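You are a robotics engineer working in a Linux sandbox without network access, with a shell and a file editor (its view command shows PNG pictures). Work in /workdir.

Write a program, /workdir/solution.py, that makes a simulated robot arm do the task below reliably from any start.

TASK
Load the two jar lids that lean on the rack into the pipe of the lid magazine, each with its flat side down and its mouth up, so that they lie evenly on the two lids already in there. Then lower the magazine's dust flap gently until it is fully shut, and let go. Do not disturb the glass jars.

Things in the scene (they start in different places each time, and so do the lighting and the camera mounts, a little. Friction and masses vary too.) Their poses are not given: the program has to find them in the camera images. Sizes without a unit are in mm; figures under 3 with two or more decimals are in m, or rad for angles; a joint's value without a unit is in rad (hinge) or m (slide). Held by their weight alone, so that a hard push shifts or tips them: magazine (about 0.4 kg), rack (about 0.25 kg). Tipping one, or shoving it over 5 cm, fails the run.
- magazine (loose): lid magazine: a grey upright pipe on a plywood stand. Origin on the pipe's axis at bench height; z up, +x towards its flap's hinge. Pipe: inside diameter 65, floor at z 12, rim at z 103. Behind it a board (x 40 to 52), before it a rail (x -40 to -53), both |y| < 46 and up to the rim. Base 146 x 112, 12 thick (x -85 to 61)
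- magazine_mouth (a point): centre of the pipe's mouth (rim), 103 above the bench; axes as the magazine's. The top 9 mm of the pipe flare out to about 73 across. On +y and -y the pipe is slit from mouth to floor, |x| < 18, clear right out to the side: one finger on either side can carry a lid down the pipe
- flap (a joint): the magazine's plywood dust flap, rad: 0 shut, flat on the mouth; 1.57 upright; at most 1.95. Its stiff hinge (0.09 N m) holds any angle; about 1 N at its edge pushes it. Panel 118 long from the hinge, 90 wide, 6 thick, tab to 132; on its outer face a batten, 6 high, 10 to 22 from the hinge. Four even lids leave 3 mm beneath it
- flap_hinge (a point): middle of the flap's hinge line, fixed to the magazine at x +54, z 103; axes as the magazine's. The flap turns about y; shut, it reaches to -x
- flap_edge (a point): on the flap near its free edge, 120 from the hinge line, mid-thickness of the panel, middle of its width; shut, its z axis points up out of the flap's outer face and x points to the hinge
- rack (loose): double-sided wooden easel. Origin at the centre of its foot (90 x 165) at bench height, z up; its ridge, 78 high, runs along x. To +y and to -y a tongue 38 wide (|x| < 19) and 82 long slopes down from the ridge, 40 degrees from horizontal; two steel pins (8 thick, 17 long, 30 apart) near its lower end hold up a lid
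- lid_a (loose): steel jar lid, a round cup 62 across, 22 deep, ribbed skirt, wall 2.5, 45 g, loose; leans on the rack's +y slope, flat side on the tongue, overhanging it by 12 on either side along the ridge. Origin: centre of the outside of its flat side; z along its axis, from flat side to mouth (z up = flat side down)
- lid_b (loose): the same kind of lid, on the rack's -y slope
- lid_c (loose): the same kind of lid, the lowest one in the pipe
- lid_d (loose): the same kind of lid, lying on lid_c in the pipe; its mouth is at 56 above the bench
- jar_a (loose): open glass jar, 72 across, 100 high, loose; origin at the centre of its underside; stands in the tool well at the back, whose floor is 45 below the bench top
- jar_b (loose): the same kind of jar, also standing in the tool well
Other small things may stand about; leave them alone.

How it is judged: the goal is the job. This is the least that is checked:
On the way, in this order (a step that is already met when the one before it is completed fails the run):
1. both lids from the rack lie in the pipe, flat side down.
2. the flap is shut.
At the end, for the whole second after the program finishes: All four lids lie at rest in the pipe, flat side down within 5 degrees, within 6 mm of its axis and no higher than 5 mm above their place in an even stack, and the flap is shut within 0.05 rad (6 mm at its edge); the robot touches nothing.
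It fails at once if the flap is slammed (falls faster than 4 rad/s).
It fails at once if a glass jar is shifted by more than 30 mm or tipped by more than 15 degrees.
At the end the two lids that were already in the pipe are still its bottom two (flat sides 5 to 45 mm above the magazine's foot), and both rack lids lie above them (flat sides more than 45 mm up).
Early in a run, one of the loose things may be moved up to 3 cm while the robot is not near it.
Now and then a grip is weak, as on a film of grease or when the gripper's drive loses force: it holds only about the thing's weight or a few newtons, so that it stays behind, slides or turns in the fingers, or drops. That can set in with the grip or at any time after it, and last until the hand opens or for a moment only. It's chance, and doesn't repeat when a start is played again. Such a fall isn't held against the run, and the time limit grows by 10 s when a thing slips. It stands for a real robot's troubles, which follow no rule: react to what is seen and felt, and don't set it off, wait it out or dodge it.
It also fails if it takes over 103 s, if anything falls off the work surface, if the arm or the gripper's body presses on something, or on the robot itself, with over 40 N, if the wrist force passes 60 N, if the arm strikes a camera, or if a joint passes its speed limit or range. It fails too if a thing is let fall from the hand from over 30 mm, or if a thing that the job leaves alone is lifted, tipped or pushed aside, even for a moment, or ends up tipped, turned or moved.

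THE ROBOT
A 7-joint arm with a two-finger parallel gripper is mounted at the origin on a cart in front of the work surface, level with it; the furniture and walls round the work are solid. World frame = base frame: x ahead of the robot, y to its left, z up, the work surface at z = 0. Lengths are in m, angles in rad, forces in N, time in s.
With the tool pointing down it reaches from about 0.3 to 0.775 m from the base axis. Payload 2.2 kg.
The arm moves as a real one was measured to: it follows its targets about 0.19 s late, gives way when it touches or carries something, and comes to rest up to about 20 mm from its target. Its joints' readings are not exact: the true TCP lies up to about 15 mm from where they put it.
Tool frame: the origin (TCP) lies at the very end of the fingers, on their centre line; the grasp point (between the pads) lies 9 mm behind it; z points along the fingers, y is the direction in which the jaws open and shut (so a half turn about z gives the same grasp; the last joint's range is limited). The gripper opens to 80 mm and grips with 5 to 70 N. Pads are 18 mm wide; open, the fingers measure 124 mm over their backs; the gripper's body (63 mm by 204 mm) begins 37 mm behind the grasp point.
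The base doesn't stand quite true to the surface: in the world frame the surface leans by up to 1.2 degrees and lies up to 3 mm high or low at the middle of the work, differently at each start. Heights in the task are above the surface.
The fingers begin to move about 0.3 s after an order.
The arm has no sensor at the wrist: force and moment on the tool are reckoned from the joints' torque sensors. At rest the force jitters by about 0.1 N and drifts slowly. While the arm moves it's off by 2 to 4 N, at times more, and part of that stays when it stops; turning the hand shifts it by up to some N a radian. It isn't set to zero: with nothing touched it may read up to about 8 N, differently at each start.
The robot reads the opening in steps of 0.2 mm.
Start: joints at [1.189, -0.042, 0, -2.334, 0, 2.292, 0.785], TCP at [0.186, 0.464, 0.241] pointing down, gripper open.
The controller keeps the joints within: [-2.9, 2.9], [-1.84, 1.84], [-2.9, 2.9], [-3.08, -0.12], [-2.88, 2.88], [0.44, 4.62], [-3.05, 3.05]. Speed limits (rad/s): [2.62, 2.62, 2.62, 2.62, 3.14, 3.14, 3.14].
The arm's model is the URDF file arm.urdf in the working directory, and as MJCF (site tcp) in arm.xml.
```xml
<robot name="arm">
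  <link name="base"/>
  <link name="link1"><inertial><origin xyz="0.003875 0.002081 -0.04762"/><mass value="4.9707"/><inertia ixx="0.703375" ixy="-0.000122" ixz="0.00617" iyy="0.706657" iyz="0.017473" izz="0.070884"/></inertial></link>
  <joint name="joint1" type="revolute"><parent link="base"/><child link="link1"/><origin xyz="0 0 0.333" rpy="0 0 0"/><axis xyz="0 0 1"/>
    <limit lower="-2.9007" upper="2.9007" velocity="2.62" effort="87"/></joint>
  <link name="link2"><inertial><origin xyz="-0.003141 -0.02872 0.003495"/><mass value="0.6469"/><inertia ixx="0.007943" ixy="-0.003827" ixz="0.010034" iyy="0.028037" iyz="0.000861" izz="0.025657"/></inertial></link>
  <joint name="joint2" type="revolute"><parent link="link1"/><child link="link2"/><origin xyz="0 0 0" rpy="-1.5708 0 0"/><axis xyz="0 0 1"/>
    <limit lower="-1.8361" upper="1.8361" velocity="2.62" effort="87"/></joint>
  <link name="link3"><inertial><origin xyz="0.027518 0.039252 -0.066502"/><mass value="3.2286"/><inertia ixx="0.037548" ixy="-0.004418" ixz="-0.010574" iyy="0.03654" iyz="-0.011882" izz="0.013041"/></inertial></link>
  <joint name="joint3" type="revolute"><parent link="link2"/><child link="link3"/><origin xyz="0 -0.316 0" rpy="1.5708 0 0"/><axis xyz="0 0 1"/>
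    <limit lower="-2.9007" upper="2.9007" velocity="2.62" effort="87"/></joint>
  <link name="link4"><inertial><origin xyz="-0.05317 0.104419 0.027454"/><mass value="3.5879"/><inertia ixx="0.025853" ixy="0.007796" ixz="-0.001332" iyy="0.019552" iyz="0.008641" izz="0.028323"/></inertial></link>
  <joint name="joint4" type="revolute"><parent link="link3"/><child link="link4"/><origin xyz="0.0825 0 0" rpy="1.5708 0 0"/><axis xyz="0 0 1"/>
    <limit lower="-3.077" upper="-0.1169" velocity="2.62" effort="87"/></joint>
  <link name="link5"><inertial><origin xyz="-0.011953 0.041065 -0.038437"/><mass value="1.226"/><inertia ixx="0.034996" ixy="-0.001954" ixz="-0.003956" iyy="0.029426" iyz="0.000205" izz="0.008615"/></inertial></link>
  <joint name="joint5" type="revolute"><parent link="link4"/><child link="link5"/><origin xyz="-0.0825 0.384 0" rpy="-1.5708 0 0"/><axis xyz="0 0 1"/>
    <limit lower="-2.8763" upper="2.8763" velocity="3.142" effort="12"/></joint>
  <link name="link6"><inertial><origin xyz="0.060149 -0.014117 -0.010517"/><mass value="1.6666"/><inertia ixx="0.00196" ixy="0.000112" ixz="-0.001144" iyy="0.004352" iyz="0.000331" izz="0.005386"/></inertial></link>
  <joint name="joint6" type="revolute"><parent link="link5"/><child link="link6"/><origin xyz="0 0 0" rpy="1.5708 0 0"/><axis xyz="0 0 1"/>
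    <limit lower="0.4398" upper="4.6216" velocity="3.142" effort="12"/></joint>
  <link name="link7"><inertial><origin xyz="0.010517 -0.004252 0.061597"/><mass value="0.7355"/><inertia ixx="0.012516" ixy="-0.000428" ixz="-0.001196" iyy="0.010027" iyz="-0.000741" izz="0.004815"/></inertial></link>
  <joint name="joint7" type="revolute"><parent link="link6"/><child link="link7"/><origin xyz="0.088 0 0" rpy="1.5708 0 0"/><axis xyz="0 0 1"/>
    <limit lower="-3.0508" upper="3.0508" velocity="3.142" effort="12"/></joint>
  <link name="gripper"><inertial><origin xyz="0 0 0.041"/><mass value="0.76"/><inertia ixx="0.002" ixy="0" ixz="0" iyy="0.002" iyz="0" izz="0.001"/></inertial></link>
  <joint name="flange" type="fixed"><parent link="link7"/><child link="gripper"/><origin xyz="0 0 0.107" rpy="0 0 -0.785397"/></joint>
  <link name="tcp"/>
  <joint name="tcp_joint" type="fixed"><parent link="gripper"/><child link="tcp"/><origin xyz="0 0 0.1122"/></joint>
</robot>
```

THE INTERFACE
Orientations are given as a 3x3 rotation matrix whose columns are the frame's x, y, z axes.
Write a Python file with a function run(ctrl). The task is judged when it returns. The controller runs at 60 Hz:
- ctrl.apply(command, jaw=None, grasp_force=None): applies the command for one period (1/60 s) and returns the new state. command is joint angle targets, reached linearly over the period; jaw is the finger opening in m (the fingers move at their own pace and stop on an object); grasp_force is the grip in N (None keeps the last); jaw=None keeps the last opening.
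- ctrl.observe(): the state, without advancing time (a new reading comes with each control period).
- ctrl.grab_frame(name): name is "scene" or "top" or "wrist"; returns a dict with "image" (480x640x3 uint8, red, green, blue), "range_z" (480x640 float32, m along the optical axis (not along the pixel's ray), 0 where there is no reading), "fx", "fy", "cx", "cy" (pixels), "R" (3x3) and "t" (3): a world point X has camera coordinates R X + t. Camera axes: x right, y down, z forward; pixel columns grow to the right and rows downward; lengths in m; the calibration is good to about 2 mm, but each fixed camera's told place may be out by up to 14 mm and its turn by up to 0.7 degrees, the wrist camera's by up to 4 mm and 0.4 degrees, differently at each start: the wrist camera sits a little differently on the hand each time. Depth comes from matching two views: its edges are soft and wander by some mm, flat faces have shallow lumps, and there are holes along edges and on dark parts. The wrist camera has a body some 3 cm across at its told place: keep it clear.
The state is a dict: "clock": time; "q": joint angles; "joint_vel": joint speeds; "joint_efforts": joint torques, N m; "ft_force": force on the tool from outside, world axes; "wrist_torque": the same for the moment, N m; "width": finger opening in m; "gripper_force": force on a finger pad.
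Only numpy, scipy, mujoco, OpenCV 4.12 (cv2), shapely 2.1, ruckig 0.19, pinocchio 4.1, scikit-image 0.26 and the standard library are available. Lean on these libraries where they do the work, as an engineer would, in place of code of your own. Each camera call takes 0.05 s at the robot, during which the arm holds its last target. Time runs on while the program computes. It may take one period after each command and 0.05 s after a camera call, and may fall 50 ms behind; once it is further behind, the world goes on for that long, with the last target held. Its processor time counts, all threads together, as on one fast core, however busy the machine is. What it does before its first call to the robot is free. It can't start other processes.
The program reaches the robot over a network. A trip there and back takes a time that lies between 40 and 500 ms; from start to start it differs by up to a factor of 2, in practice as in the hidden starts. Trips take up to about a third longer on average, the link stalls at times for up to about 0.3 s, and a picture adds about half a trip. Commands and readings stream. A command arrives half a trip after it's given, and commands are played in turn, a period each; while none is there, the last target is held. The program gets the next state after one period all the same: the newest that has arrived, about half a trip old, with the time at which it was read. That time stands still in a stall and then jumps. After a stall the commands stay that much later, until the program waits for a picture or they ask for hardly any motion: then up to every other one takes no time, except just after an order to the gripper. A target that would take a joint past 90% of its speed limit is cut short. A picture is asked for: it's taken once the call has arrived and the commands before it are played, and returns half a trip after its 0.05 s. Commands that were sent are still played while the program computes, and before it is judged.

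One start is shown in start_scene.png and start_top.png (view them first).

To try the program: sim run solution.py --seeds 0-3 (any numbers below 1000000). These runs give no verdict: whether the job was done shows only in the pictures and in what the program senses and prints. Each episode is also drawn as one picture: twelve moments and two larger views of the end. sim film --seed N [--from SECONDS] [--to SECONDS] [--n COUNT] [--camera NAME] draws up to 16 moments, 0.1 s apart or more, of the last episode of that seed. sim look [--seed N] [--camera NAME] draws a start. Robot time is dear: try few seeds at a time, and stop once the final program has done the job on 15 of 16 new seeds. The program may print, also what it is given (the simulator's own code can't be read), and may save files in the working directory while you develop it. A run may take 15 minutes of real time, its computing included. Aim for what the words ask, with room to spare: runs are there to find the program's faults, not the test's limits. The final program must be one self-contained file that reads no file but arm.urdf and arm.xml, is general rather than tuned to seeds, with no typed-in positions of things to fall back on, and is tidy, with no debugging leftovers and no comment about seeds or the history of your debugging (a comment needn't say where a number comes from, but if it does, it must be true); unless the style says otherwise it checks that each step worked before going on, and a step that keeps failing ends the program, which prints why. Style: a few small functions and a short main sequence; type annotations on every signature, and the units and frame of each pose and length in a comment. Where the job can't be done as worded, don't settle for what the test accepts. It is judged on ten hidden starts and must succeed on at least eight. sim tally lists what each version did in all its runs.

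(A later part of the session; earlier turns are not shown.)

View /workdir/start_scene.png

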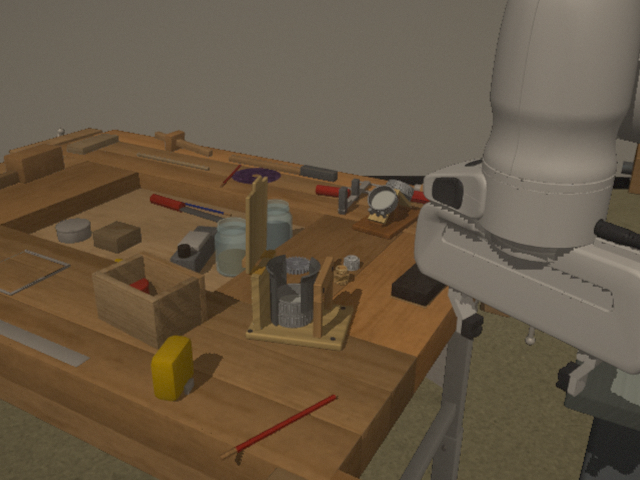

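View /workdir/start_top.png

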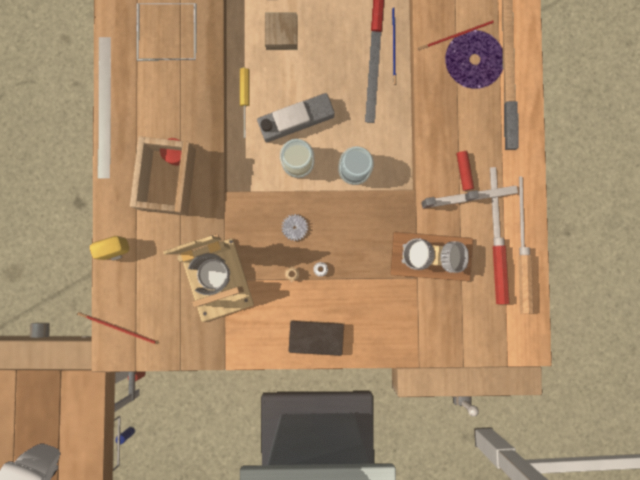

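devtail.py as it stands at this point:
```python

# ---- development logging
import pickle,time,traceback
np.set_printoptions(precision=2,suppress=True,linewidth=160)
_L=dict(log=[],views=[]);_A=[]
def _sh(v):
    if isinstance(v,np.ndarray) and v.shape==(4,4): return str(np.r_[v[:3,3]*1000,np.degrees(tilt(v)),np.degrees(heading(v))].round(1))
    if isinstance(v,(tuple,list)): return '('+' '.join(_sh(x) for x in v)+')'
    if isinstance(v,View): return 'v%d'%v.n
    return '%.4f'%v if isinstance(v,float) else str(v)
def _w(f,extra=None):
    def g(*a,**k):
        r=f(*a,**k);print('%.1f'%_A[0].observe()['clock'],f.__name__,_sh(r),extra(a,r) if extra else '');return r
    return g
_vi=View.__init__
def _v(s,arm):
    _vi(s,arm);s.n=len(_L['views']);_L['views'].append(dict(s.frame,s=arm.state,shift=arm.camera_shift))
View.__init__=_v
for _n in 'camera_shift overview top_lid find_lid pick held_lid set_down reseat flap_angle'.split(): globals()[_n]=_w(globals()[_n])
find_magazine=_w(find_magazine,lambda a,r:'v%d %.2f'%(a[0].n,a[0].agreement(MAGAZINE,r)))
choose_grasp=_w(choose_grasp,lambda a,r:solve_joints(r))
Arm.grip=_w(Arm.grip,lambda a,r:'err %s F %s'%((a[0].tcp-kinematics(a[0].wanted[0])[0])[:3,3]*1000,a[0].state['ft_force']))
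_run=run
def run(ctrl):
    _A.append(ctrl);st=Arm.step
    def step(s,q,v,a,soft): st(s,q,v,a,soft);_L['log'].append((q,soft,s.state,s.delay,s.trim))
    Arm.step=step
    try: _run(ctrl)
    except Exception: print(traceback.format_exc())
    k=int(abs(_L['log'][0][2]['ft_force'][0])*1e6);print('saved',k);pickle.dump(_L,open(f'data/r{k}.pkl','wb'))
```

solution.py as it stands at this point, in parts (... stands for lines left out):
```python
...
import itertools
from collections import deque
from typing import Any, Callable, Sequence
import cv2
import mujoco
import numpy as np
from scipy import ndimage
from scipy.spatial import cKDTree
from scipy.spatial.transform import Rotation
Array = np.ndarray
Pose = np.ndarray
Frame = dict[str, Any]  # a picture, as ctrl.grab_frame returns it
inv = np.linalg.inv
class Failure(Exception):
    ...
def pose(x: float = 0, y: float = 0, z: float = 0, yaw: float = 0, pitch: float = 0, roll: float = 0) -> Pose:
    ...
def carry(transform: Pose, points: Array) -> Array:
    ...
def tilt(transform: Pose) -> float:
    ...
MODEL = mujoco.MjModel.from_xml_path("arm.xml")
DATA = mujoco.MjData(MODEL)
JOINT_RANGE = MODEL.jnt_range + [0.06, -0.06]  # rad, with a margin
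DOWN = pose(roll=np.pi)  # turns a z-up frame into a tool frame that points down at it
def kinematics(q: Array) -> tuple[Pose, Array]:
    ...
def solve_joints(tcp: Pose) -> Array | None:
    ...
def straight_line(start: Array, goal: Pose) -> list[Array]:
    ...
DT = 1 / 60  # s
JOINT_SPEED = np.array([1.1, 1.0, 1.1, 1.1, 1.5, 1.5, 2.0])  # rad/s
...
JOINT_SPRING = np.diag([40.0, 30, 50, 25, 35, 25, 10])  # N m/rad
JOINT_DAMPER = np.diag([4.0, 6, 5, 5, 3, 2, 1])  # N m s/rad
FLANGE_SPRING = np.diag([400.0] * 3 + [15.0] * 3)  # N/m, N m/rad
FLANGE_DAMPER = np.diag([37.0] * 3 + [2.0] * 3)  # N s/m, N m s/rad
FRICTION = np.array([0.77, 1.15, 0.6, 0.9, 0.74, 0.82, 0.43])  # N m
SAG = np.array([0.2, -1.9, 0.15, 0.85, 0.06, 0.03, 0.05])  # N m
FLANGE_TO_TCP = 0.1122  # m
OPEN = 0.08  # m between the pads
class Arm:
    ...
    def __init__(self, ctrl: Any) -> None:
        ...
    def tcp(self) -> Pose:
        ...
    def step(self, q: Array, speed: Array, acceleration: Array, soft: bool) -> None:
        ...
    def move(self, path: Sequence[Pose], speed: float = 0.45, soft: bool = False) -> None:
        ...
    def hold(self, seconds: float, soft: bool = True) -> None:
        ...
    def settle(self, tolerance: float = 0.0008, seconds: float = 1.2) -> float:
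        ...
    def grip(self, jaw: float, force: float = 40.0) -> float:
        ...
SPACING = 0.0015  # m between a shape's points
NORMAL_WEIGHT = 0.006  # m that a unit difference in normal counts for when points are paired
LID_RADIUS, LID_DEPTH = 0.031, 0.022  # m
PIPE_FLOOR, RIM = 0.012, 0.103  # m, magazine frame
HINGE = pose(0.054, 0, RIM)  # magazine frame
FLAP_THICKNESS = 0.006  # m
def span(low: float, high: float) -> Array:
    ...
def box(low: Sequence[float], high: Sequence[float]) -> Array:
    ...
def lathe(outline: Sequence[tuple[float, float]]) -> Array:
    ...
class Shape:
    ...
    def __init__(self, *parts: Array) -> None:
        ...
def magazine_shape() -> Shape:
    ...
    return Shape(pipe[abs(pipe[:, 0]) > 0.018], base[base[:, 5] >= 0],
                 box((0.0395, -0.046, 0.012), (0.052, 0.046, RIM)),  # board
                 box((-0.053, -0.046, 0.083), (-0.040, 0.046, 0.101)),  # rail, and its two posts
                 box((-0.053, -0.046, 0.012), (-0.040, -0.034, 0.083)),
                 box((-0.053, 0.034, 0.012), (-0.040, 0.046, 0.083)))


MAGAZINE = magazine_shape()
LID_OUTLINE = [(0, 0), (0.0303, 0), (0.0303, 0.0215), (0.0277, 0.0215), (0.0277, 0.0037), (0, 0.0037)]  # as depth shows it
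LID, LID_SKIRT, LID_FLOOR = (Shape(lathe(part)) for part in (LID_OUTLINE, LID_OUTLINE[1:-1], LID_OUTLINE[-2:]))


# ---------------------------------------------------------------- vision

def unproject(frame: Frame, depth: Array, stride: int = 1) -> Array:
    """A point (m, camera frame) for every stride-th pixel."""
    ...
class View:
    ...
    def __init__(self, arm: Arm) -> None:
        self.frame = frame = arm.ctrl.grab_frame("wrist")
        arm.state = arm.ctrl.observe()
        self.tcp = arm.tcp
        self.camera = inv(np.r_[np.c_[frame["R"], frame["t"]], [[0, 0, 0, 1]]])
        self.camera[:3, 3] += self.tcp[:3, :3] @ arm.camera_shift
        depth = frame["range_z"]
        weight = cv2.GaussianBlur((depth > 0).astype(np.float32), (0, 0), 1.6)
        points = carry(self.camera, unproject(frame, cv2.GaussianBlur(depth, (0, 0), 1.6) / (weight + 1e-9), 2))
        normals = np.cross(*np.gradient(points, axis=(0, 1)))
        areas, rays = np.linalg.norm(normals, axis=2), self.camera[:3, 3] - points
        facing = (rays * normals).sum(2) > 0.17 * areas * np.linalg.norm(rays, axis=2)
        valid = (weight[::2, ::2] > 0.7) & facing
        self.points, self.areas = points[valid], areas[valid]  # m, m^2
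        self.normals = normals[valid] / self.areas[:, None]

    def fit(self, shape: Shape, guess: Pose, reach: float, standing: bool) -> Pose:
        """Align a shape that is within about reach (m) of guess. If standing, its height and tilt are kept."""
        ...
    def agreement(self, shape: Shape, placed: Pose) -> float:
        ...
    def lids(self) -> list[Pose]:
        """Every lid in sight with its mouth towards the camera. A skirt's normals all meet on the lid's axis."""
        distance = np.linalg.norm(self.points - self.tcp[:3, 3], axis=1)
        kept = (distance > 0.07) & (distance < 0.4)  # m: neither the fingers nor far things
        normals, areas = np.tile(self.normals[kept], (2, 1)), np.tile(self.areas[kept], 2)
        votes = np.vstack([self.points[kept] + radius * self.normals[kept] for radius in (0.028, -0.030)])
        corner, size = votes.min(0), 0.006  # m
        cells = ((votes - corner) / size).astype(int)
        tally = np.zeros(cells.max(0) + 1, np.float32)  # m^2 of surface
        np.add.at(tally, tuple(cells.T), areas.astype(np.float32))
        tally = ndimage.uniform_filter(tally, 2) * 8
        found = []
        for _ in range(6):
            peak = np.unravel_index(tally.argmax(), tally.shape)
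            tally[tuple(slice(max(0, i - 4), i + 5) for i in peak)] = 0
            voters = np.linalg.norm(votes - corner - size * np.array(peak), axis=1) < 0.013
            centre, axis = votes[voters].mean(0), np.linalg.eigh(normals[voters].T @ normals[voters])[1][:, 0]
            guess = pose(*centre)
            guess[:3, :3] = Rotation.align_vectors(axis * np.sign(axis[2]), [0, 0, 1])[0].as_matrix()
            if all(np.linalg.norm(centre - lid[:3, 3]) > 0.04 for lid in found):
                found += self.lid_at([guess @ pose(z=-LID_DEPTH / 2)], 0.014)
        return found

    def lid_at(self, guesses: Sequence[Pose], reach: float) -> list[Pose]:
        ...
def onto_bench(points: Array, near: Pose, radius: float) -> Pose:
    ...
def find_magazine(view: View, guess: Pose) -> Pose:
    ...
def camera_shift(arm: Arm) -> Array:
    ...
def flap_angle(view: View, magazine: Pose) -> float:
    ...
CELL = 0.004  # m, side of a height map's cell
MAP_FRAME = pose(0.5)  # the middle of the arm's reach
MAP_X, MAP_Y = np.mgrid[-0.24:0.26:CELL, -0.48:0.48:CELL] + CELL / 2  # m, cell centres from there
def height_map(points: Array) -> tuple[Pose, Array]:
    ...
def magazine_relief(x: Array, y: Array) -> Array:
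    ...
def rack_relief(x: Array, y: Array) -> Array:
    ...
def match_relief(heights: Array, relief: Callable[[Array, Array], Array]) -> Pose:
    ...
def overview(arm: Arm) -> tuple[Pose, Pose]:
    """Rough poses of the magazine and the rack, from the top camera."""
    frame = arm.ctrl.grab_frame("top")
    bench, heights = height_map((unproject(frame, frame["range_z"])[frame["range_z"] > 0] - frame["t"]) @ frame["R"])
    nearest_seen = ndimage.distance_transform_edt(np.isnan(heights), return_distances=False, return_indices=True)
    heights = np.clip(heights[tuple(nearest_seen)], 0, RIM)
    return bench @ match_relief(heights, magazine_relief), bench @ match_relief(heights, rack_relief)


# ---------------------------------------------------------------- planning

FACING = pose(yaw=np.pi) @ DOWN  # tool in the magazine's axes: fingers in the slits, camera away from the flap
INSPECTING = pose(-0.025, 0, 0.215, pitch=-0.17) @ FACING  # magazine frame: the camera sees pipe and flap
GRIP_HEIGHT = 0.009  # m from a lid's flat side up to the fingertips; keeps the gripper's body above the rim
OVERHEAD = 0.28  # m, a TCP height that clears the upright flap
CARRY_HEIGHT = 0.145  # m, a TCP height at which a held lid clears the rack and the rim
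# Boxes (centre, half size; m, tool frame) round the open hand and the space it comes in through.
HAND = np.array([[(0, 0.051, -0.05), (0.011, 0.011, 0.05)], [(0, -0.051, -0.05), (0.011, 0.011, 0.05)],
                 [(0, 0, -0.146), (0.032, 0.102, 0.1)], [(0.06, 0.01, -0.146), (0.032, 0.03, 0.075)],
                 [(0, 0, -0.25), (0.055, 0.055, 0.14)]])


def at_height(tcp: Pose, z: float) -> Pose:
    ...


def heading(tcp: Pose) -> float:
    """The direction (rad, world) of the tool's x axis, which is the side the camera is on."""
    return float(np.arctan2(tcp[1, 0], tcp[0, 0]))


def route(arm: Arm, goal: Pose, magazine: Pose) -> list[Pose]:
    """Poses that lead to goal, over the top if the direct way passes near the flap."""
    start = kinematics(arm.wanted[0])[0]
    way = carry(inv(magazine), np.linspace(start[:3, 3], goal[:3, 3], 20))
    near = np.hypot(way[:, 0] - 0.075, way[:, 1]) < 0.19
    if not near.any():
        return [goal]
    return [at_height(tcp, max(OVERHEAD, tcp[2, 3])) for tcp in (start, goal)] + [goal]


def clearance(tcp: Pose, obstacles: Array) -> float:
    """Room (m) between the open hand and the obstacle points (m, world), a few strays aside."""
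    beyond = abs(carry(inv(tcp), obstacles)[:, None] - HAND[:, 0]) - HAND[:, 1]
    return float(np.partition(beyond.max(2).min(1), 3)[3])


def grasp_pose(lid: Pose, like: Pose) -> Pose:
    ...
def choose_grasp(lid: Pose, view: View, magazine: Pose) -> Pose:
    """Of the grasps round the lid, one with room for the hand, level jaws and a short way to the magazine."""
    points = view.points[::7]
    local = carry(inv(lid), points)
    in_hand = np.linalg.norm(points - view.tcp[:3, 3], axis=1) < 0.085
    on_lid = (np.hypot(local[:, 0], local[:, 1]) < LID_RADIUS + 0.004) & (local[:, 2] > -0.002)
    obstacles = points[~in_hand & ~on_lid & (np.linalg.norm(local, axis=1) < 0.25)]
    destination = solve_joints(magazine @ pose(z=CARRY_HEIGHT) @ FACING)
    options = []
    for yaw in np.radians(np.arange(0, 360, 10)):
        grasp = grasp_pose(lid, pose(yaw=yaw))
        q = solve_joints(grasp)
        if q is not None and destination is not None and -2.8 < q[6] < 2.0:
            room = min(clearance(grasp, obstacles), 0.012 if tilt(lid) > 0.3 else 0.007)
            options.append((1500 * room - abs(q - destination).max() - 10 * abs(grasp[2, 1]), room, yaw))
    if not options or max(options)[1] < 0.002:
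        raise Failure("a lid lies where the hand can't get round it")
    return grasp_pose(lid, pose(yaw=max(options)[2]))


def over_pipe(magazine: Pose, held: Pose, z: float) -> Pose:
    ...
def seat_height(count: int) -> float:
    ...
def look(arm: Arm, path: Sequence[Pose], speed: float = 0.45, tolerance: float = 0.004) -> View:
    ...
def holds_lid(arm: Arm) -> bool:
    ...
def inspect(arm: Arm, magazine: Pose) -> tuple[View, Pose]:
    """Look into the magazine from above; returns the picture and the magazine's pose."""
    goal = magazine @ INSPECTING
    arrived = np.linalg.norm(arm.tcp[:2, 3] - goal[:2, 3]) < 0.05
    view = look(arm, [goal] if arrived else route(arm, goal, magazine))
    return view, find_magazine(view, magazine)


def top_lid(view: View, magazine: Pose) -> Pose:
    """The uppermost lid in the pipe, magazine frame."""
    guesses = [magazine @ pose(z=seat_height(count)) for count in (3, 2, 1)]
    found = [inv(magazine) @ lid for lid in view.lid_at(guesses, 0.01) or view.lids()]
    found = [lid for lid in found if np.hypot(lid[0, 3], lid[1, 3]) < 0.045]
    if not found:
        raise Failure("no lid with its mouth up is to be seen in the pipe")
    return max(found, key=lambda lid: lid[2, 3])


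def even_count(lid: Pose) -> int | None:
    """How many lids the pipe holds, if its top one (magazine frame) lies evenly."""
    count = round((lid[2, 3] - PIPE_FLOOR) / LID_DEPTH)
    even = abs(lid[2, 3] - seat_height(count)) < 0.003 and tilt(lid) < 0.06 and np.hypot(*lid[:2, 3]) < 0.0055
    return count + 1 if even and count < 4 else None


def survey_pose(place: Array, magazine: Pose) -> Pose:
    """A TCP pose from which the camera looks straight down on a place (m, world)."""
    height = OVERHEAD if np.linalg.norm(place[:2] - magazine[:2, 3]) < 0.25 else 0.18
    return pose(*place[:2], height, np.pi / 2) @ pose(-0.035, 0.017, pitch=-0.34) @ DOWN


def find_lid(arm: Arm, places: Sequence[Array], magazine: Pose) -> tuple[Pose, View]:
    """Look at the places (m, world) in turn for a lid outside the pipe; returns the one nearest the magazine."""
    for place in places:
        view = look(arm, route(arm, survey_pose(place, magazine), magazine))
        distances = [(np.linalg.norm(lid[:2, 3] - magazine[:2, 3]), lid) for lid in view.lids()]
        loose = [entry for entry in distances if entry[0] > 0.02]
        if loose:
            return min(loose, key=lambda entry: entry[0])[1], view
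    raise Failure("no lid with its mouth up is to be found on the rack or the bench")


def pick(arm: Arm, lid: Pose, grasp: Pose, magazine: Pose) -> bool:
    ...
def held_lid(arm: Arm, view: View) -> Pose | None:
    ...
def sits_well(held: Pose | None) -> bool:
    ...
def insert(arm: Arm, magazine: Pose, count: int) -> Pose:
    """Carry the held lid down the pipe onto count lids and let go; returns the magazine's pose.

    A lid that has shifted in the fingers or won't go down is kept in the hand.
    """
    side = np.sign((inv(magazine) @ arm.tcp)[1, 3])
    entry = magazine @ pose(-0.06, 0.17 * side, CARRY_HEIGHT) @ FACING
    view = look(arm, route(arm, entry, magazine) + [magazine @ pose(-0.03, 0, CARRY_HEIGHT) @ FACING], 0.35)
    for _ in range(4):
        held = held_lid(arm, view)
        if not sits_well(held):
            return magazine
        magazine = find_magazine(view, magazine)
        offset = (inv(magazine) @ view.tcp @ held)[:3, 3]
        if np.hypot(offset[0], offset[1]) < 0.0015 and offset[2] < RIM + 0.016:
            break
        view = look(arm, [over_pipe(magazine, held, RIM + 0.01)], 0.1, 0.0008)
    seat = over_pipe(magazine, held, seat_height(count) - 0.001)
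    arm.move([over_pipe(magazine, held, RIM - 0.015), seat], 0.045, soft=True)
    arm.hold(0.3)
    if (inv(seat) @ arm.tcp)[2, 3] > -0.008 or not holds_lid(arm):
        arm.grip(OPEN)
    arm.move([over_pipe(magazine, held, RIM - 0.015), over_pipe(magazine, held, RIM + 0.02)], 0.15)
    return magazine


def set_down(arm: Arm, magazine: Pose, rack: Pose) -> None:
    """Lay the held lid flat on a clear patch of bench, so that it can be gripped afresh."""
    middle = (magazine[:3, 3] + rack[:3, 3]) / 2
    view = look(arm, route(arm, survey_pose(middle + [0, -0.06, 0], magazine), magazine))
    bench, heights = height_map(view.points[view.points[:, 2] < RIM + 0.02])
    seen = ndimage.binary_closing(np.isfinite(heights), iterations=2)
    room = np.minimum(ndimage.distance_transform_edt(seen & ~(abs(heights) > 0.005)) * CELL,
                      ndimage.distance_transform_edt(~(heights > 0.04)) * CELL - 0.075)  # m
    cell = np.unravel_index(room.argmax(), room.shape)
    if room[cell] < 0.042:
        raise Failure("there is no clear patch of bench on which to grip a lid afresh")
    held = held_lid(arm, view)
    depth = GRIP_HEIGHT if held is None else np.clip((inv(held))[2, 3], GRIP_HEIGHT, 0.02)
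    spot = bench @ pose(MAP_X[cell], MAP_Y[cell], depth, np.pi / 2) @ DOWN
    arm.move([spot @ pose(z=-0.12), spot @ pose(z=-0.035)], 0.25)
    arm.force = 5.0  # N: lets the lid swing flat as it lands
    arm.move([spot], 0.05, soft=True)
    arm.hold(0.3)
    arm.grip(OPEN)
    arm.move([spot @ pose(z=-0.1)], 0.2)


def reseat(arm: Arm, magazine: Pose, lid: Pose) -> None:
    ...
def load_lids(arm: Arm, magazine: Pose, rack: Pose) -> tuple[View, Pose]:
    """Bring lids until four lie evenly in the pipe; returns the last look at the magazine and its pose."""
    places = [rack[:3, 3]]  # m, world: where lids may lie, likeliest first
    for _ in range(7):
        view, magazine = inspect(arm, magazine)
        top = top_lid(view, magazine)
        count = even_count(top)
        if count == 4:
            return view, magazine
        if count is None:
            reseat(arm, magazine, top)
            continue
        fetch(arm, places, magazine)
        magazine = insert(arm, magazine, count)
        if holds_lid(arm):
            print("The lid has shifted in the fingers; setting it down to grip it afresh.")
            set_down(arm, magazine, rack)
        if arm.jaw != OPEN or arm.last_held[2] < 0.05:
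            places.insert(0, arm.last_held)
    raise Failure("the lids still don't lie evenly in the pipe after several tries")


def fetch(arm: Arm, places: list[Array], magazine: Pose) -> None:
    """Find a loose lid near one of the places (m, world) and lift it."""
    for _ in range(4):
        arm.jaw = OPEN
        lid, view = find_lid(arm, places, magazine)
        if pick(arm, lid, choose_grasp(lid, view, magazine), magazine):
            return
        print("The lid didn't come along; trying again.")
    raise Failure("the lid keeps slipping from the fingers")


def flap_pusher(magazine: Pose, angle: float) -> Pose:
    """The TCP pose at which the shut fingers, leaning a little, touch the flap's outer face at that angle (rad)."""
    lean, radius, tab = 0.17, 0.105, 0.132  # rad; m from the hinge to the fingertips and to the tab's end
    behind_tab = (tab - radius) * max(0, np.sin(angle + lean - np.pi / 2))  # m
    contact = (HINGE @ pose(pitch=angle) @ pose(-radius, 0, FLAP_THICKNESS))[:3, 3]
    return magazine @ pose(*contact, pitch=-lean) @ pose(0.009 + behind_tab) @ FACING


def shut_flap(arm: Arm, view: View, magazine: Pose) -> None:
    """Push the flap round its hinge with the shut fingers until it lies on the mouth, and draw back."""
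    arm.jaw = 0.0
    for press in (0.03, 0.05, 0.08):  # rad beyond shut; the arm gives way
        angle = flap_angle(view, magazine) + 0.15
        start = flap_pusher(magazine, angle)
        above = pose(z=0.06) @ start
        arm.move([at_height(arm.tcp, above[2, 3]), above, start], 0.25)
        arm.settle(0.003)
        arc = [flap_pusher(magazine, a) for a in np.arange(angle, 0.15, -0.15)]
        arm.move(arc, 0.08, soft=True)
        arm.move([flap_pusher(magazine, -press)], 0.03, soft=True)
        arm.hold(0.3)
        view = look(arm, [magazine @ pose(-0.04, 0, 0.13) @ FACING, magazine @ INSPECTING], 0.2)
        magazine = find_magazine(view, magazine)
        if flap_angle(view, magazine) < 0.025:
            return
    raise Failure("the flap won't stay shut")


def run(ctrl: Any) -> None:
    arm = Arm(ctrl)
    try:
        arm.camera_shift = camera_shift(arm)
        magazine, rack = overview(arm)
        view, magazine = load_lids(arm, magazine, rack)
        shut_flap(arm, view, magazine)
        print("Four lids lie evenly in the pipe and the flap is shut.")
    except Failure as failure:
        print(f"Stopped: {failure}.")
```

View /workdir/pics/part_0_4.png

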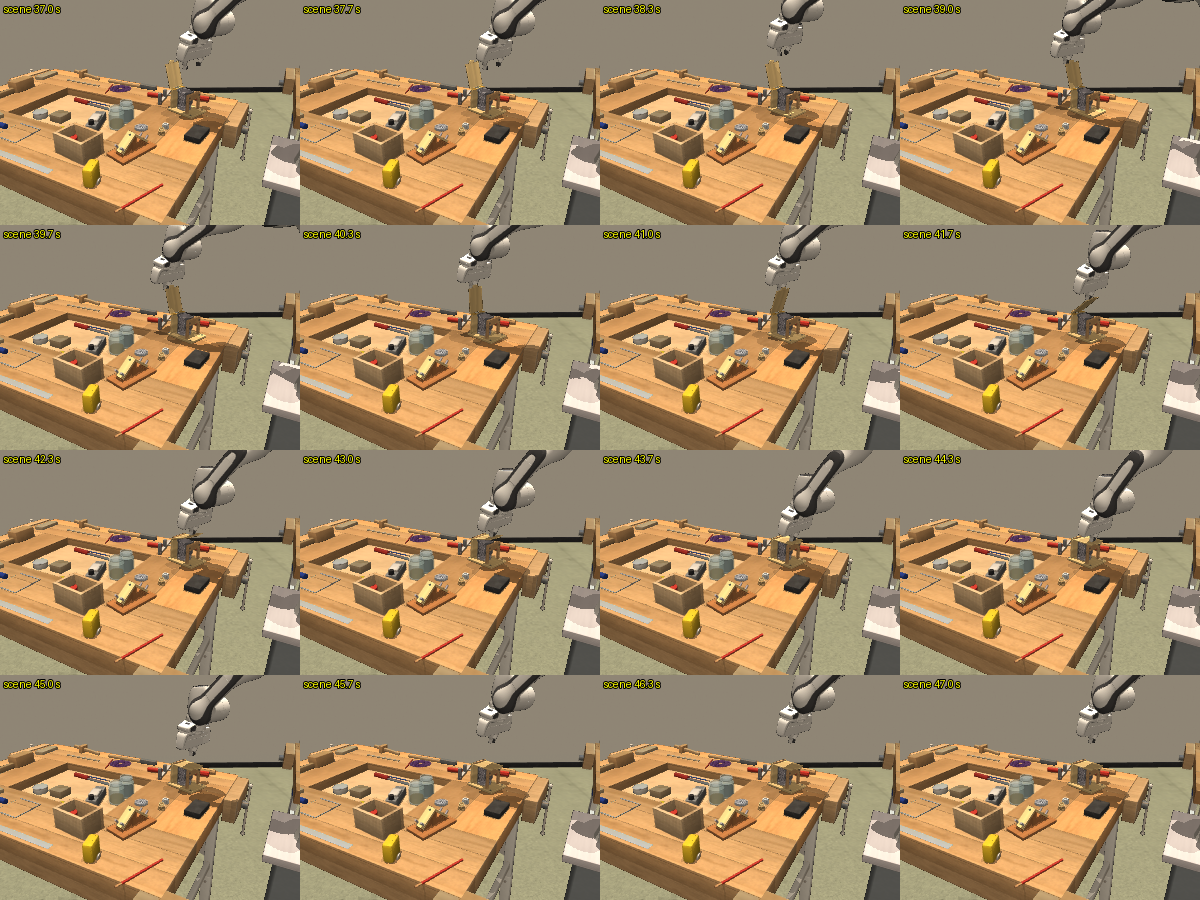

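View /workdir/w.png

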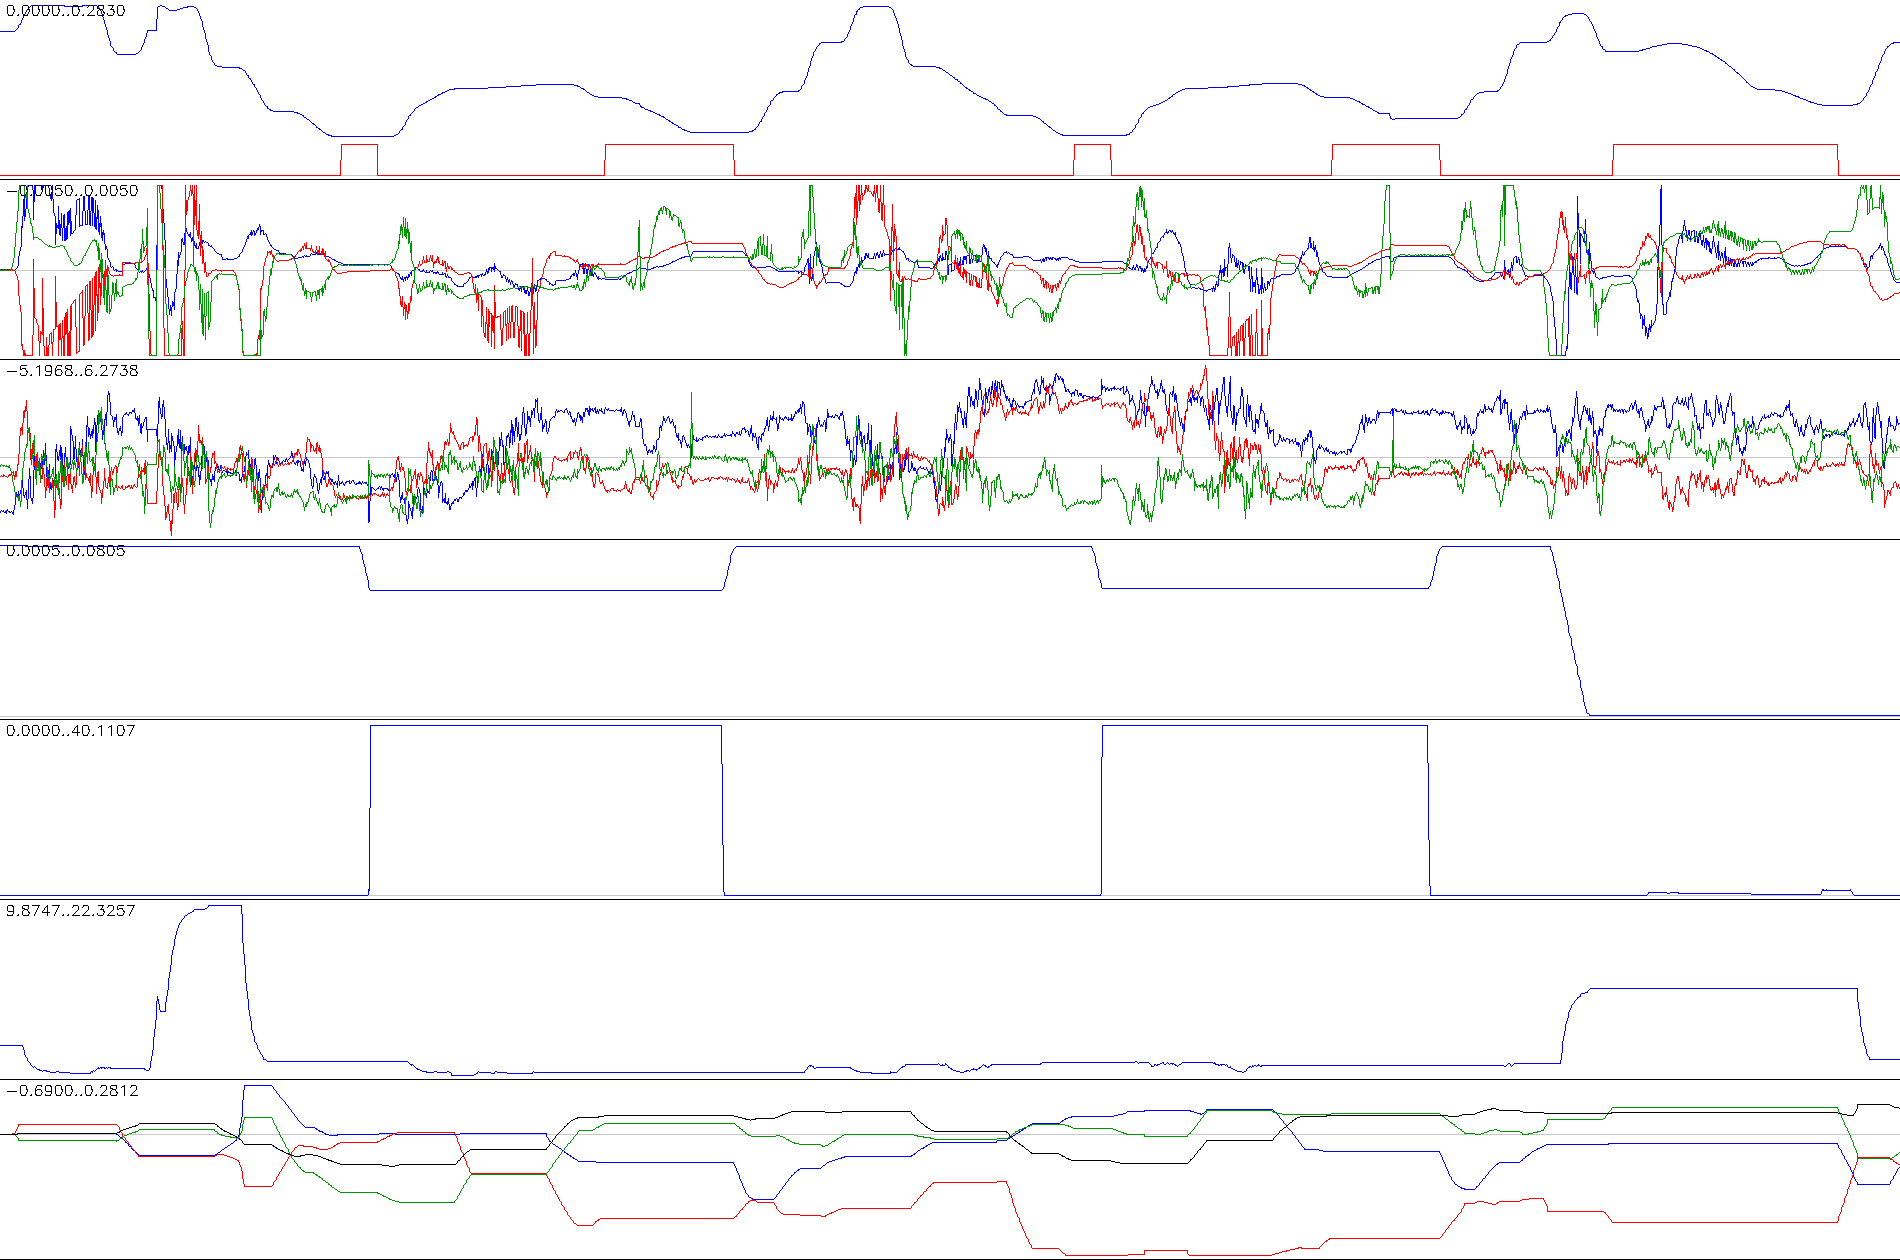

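```bash
cd /workdir; python3 - <<'E'
s=open('solution.py').read()
# View: mask of points that are not the hand
s=s.replace('''        self.normals = normals[valid] / self.areas[:, None]
''','''        self.normals = normals[valid] / self.areas[:, None]
        ahead = carry(inv(self.tcp), self.points)
        self.scenery = (ahead[:, 2] > 0.015) & (np.linalg.norm(ahead, axis=1) < 0.45)  # near, but not the hand
''')
a=s.index("        distance = np.linalg.norm(self.points - self.tcp");b=s.index("        corner, size")
s=s[:a]+'''        points, normals = self.points[self.scenery], self.normals[self.scenery]
        votes = np.vstack([points + 0.028 * normals, points - 0.030 * normals])  # from inside and outside
        normals, areas = np.vstack([normals, normals]), np.tile(self.areas[self.scenery], 2)
'''+s[b:]
a=s.index("    points = view.points[::7]");b=s.index("    destination =")
s=s[:a]+'''    flaps = [carry(magazine @ HINGE @ pose(pitch=angle), FLAP[::40]) for angle in (1.6, 1.95)]
    points = np.vstack([view.points[view.scenery][::7], *flaps])
    local = carry(inv(lid), points)
    on_lid = (np.hypot(local[:, 0], local[:, 1]) < LID_RADIUS + 0.004) & (abs(local[:, 2] - 0.012) < 0.014)
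    obstacles = points[~on_lid & (np.linalg.norm(local, axis=1) < 0.25)]
'''+s[b:]
s=s.replace("MAGAZINE = magazine_shape()\n","MAGAZINE = magazine_shape()\nFLAP = box((-0.132, -0.045, 0), (0, 0.045, FLAP_THICKNESS))[:, :3]  # points, shut, hinge frame\n")
s=s.replace("(0.055, 0.055, 0.14)","(0.047, 0.047, 0.14)")
s=s.replace('''def route(arm''','''def near_flap(points: Array, magazine: Pose) -> Array:
    """For each TCP place (m, world): could the hand reach the flap from there?"""
    return np.linalg.norm(carry(inv(magazine), points)[..., :2] - [0.075, 0], axis=-1) < 0.19


def route(arm''')
s=s.replace('''    way = carry(inv(magazine), np.linspace(start[:3, 3], goal[:3, 3], 20))
    near = np.hypot(way[:, 0] - 0.075, way[:, 1]) < 0.19
    if not near.any():
''','''    if not near_flap(np.linspace(start[:3, 3], goal[:3, 3], 20), magazine).any():
''')
s=s.replace('''def clearance(''','''def doorway(magazine: Pose, place: Array) -> Pose:
    """The TCP pose beside the magazine, on the side of place (m, world), by which a held lid comes and goes."""
    return magazine @ pose(-0.06, np.copysign(0.17, carry(inv(magazine), place)[1]), CARRY_HEIGHT) @ FACING


def clear_spot(views: Sequence[View], magazine: Pose) -> Pose:
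    """A frame on the bench, close to the magazine, with room for a lid and the hand."""
    bench, heights = height_map(np.vstack([view.points[view.scenery] for view in views]))
    bare = ndimage.binary_closing(np.isfinite(heights), iterations=2) & ~(abs(heights) > 0.005)
    room = np.minimum(ndimage.distance_transform_edt(bare) * CELL,
                      ndimage.distance_transform_edt(~(heights > 0.04)) * CELL - 0.075)  # m
    places = carry(bench, np.dstack([MAP_X, MAP_Y, 0 * MAP_X]))
    room[near_flap(places, magazine) | (abs(np.linalg.norm(places, axis=2) - 0.53) > 0.15)] = 0
    merit = np.minimum(room, 0.06) - 0.02 * np.linalg.norm(places - magazine[:3, 3], axis=2)
    cell = np.unravel_index(merit.argmax(), merit.shape)
    if room[cell] < 0.04:
        raise Failure("there is no clear patch of bench on which to grip a lid afresh")
    return bench @ pose(MAP_X[cell], MAP_Y[cell])


def clearance(''')
a=s.index("def top_lid(");b=s.index("def survey_pose")
s=s[:a]+'''def top_lid(view: View, magazine: Pose) -> Pose | None:
    """The uppermost lid in the pipe or its mouth, magazine frame."""
    found = view.lid_at([magazine @ pose(z=seat_height(count)) for count in (3, 2, 1)], 0.01) or view.lids()
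    found = [lid for lid in (inv(magazine) @ lid for lid in found) if np.hypot(*lid[:2, 3]) < IN_PIPE]
    return max(found, key=lambda lid: lid[2, 3], default=None)


def even_count(top: Pose | None) -> int | None:
    """How many lids the pipe holds, if its top one (magazine frame) lies evenly."""
    if top is None or tilt(top) > 0.06 or np.hypot(*top[:2, 3]) > 0.0055:
        return None
    return next((count + 1 for count in range(4) if abs(top[2, 3] - seat_height(count)) < 0.003), None)


'''+s[b:]
s=s.replace("OVERHEAD = 0.28 ","IN_PIPE = 0.025  # m from the pipe's axis within which a lid is gripped through the slits\nOVERHEAD = 0.28 ")
s=s.replace("if entry[0] > 0.02]","if entry[0] > IN_PIPE]")
s=s.replace("height = OVERHEAD if np.linalg.norm(place[:2] - magazine[:2, 3]) < 0.25 else 0.18","height = OVERHEAD if near_flap(place + [[0, -0.035, 0], [0, 0, 0]], magazine).any() else 0.18")
a=s.index("    side = np.sign((inv(magazine)");b=s.index("    for _ in range(4):\n        held")
s=s[:a]+'''    above_pipe = np.linalg.norm(arm.tcp[:2, 3] - magazine[:2, 3]) < 0.04
    way = [] if above_pipe else route(arm, doorway(magazine, arm.tcp[:3, 3]), magazine)
    view = look(arm, way + [magazine @ WAITING], 0.35)
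'''+s[b:]
s=s.replace("# Boxes (centre","WAITING = pose(-0.03, 0, CARRY_HEIGHT) @ FACING  # magazine frame: held lid and magazine are both in sight\n# Boxes (centre")
a=s.index("def set_down(");b=s.index("def flap_pusher")
s=s[:a]+'''def set_down(arm: Arm, spot: Pose, magazine: Pose) -> None:
    """Take the held lid from above the pipe and lay it flat on the spot."""
    held = held_lid(arm, look(arm, [magazine @ WAITING]))
    centre = 0.0 if held is None else (held @ pose(z=LID_DEPTH / 2))[2, 3]  # m beyond the fingertips
    landing = spot @ pose(z=max(LID_DEPTH / 2 + centre, GRIP_HEIGHT), yaw=np.pi / 2) @ DOWN
    arm.move([doorway(magazine, spot[:3, 3]), at_height(landing, CARRY_HEIGHT), landing @ pose(z=-0.035)], 0.35)
    arm.move([landing @ pose(z=-0.025)], 0.05)
    arm.force = 8.0  # N: lets the lid swing flat as it lands
    arm.move([landing], 0.05, soft=True)
    arm.hold(0.3)
    arm.grip(OPEN)
    arm.move([landing @ pose(z=-0.06)], 0.2)


def pull_out(arm: Arm, lid: Pose, magazine: Pose) -> None:
    """Grip a lid that sticks in the pipe (magazine frame) through the slits and lift it clear."""
    x, y, z = (lid @ pose(z=LID_DEPTH / 2))[:3, 3]
    grasp = magazine @ pose(np.clip(x, -0.006, 0.006), y, max(z - 0.003, seat_height(2) + GRIP_HEIGHT)) @ FACING
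    above = at_height(grasp, max(CARRY_HEIGHT + 0.01, z + 0.05))
    arm.jaw = OPEN
    arm.move([above])
    arm.settle()
    arm.move([grasp], 0.06, soft=True)
    arm.grip(0.0)
    arm.move([above], 0.06, soft=True)


def load_lid(arm: Arm, view: View, magazine: Pose, rack: Pose, count: int) -> tuple[View, Pose]:
    """Add a lid to the count in the pipe; takes and returns a look into the magazine and its pose."""
    usual = [np.array([*(share * magazine + (1 - share) * rack)[:2, 3], 0]) for share in (0, 0.5, 1)]  # m, world
    places, seen = usual, [view]
    for _ in range(5):
        if not holds_lid(arm):
            arm.jaw = OPEN
            lid, survey = find_lid(arm, places, magazine)
            seen = [view, survey]
            if not pick(arm, lid, choose_grasp(lid, survey, magazine), magazine):
                print("The lid didn't come along; trying again.")
                places = [lid[:3, 3], *usual]
                continue
        magazine = insert(arm, magazine, count)
        if holds_lid(arm):
            print("The lid has shifted in the fingers or won't go in; setting it down to grip it afresh.")
            set_down(arm, clear_spot(seen, magazine), magazine)
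            places = [arm.last_held, *usual]
            continue
        places = [arm.last_held, *usual]
        view, magazine = inspect(arm, magazine)
        top = top_lid(view, magazine)
        if even_count(top) == count + 1:
            return view, magazine
        print("The lid doesn't lie in its place; going after it.")
        if top is not None and top[2, 3] > seat_height(count) - 0.008:
            pull_out(arm, top, magazine)
    raise Failure("a lid still isn't in its place after five tries")


'''+s[b:]
s=s.replace('''        magazine = find_magazine(view, magazine)
        if flap_angle(view, magazine) < 0.025:''','''        magazine = onto_bench(view.points, magazine, 0.22)
        if flap_angle(view, magazine) < 0.025:''')
s=s.replace('''        view, magazine = load_lids(arm, magazine, rack)
''','''        view, magazine = inspect(arm, magazine)
        if even_count(top_lid(view, magazine)) != 2:
            raise Failure("the pipe doesn't show two even lids to begin with")
        for count in (2, 3):
            view, magazine = load_lid(arm, view, magazine, rack, count)
''')
open('solution.py','w').write(s)
E
sed -i 's/set_down reseat/set_down pull_out clear_spot/; s/err %s F %s.%(/gf %.1f err %s F %s'"'"'%(a[0].state["gripper_force"],/' devtail.py
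cat solution.py devtail.py > dev.py
cat dev.py - > dev_force.py <<'E'
_sw=sits_well;_ec=even_count;_c=[0,0]
def sits_well(h):
    _c[0]+=1
    return _c[0]!=1 and _sw(h)
def even_count(t):
    r=_ec(t)
    if r==3 and not _c[1]: _c[1]=1;return None
    return r
E
sim run dev_force.py --seeds 5-6
```

```text
seed 5: ran (81.89 s, 2.17 s of it while the program computed)
  peaks (forces smoothed over 0.04 s; joint_speed as a share of its limit): {'wrist_N': 3.41, 'joint_speed': 0.65}
  printed:
    0.1 camera_shift [-0. -0. -0.] 
    0.5 overview ([570.  238.    0.4   1.  -24. ] [ 494.  -222.    -7.3    1.    -6. ]) 
    2.8 find_magazine [579.4 227.2   5.1   1.1 -27.5] v1 0.91
    2.9 top_lid [-0.  -0.6 34.2  0.4 -9.2] 
    5.6 find_lid ([ 499.  -202.9   49.7   40.5   -4.7] v2) 
    5.7 choose_grasp [ 500.2 -197.2   56.5  139.5   81.2] [-0.21  0.5  -0.   -2.16 -1.08  2.31  0.07]
    9.7 grip 0.0590 gf 39.9 err [ 0.31 -0.19 -0.26] F [ 0.31  0.36 -0.44]
    11.2 pick True 
    13.5 held_lid [  0.1   0.8  14.  179.8  -0.2] 
    The lid has shifted in the fingers or won't go in; setting it down to grip it afresh.
    13.6 clear_spot [494.   78.    1.1   1.2  -0. ] 
    14.5 held_lid [  0.    0.8  14.  179.8   1.2] 
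    19.3 grip 0.0781 gf 0.0 err [ 1.09 -0.06  0.55] F [-0.9  -2.46  0.13]
    20.2 set_down None 
    23.8 find_lid ([ 489.2 -259.8   48.8   38.7   -0.8] v7) 
    23.9 choose_grasp [ 488.3 -265.3   55.8  141.3   80.1] [-0.67  0.63  0.   -1.9   0.67  2.06 -1.75]
    27.4 grip 0.0589 gf 40.0 err [ 0.15 -0.42  0.19] F [-0.03 -5.69  0.07]
    28.7 pick True 
    31.2 held_lid [  1.2   0.7   9.5 179.9  11.1] 
    31.3 find_magazine [579.  226.1   4.8   0.9 -27.3] v9 0.92
    32.7 held_lid [  1.1   0.9   9.6 179.9  -6.3] 
    32.8 find_magazine [578.1 226.4   4.4   0.8 -27.9] v10 0.86
    35.6 grip 0.0783 gf 0.0 err [ 0.3  -0.77  0.69] F [-1.34 -4.31 -0.17]
    38.6 find_magazine [579.7 227.1   5.1   1.1 -27.2] v11 0.88
    38.7 top_lid [ 0.4 -0.9 56.1  0.1  3.1] 
    The lid doesn't lie in its place; going after it.
    43.7 grip 0.0590 gf 40.0 err [ 0.29  0.27 -0.18] F [-2.38 -5.16 -1.49]
    45.7 pull_out None 
    46.8 held_lid [  1.8   0.8   9.6 179.5  -9. ] 
    46.9 find_magazine [579.  226.1   4.8   0.9 -27.4] v12 0.91
    48.2 held_lid [  1.9   0.8   9.4 179.5  -3.9] 
    48.3 find_magazine [577.7 226.7   4.4   0.8 -28.1] v13 0.86
    51.2 grip 0.0781 gf 0.0 err [ 0.49 -0.86  1.06] F [-2.25 -6.84  1.19]
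    53.5 find_magazine [579.7 227.2   5.1   1.1 -27.3] v14 0.87
    53.5 top_lid [ 0.4 -1.1 56.1  0.2 -0.4] 
    58.1 find_lid ([495.9  75.1   0.2   0.3   4.3] v16) 
    58.2 choose_grasp [496.   75.    9.2 179.7 160. ] [ 0.15  0.5  -0.   -2.35  0.02  2.84 -1.87]
    62.8 grip 0.0590 gf 39.9 err [ 0.18 -0.21  0.94] F [-1.46 -5.57 -0.49]
    64.1 pick True 
    66.5 held_lid [  0.3   0.9  10.  179.8  -7. ] 
    66.6 find_magazine [578.9 225.9   4.7   0.9 -27.5] v18 0.92
    67.9 held_lid [  0.3   0.9  10.  179.8   9.3] 
    68.0 find_magazine [578.  225.9   4.3   0.8 -27.7] v19 0.86
    70.3 grip 0.0781 gf 0.0 err [ 0.4  -0.4   1.16] F [-1.48 -4.61 -0.3 ]
    72.4 find_magazine [579.7 227.    5.1   1.1 -27.4] v20 0.86
    72.5 top_lid [ 0.1 -1.  78.2  0.2 -0.3] 
    72.5 flap_angle 1.6016 
    80.4 flap_angle 0.0001 
    Four lids lie evenly in the pipe and the flap is shut.
    saved 676874
seed 6: ran (88.82 s, 2.69 s of it while the program computed)
  peaks (forces smoothed over 0.04 s; joint_speed as a share of its limit): {'wrist_N': 3.52, 'joint_speed': 0.66}
  printed:
    0.2 camera_shift [-0. -0.  0.] 
    0.5 overview ([ 590.  -206.    11.3    0.5  -12. ] [542.  190.   10.9   0.5  -6. ]) 
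    3.8 find_magazine [ 589.8 -211.1    4.2    0.7  -10.6] v1 0.88
    3.8 top_lid [ 0.1 -0.4 34.2  0.7  5.6] 
    6.2 find_lid ([547.8 159.3  58.6  38.8   0. ] v2) 
    6.3 choose_grasp [547.2 153.6  65.7 141.2  77.6] [ 0.15  0.5  -0.   -2.14  1.2   2.43 -1.47]
    9.9 grip 0.0596 gf 40.0 err [ 0.23  0.06 -0.28] F [-2.06  2.45  5.26]
    11.6 pick True 
    14.2 held_lid [  0.9   0.6   9.  179.9   2.4] 
    The lid has shifted in the fingers or won't go in; setting it down to grip it afresh.
    14.2 clear_spot [618.  -38.    3.6   0.8   0. ] 
    15.3 held_lid [  0.8   0.6   9.  179.9  -0.3] 
    20.4 grip 0.0799 gf 0.0 err [ 0.19 -0.47  0.02] F [-0.62  3.45  1.66]
    21.2 set_down None 
    25.1 find_lid ([553.9 216.6  58.2  39.6  -0.6] v7) 
    25.1 choose_grasp [ 554.6  222.3   65.2  140.4 -118.1] [ 0.54  0.77 -0.   -1.62 -0.55  1.86 -2.67]
    30.1 grip 0.0608 gf 35.8 err [-0.08  0.56  0.63] F [-3.85 -4.86  3.41]
    31.7 pick True 
    34.2 held_lid [  0.4   0.5  10.1 179.   -3.4] 
    34.3 find_magazine [ 589.6 -211.5    3.8    0.8  -11. ] v9 0.91
    36.5 held_lid [  0.4   0.6  10.  179.1  14.3] 
    36.6 find_magazine [ 589.3 -212.4    3.6    0.9  -10.9] v10 0.87
    39.4 grip 0.0783 gf 0.0 err [0.69 2.04 0.59] F [-6.58 -0.93  0.86]
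    41.9 find_magazine [ 589.9 -211.     4.2    0.7  -11. ] v11 0.87
    41.9 top_lid [ 0.7 -0.2 56.1  0.6  0.6] 
    The lid doesn't lie in its place; going after it.
    46.5 grip 0.0608 gf 40.0 err [ 0.09  0.32 -0.04] F [-6.2   0.35  1.85]
    48.5 pull_out None 
    49.6 held_lid [  1.    0.4   9.9 179.5 -18.5] 
    49.7 find_magazine [ 589.6 -211.5    3.8    0.9  -11. ] v12 0.91
    51.1 held_lid [  1.1   0.4   9.8 179.4   1.6] 
    51.1 find_magazine [ 589.7 -210.     3.5    0.9  -10.3] v13 0.83
    52.2 held_lid [  1.1   0.4   9.8 179.4  -7.2] 
    52.3 find_magazine [ 589.2 -212.8    3.6    0.9  -11. ] v14 0.87
    53.3 held_lid [  1.    0.4   9.6 179.5  -4.4] 
    53.4 find_magazine [ 589.6 -210.5    3.5    0.9  -10.6] v15 0.84
    57.2 grip 0.0785 gf 0.0 err [0.64 0.85 0.97] F [-7.5  -0.36  1.5 ]
    59.6 find_magazine [ 589.9 -211.3    4.2    0.6  -10.8] v17 0.87
    59.6 top_lid [ 0.8  0.9 56.1  0.4 -0.4] 
    65.5 find_lid ([616.  -44.2  -0.3   1.5  -3.3] v20) 
    65.5 choose_grasp [ 616.2  -44.1    8.7  178.5 -160. ] [-0.07  0.71  0.   -1.9  -0.03  2.58 -2.75]
    70.3 grip 0.0592 gf 39.9 err [-0.5  -0.09 -2.41] F [-6.56 -2.44  0.37]
    71.6 pick True 
    73.4 held_lid [ -0.4   0.5   6.6 179.9  16.3] 
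    73.4 find_magazine [ 589.6 -211.1    3.8    0.9  -10.9] v22 0.90
    74.8 held_lid [ -0.5   0.5   6.4 179.9   3.6] 
    74.9 find_magazine [ 588.7 -211.2    3.6    0.9  -11.6] v23 0.85
    77.3 grip 0.0781 gf 0.0 err [0.7  0.76 1.17] F [-5.84  0.24 -0.69]
    79.5 find_magazine [ 590.1 -210.9    4.2    0.7  -10.9] v24 0.85
    79.5 top_lid [-0.2 -0.4 77.9  0.5  3.6] 
    79.6 flap_angle 1.5403 
    87.3 flap_angle -0.0027 
    Four lids lie evenly in the pipe and the flap is shut.
    saved 326633
seed 5 drawn, picture: /workdir/pics/film_15_5.png
seed 6 drawn, picture: /workdir/pics/film_15_6.png
2 run
```

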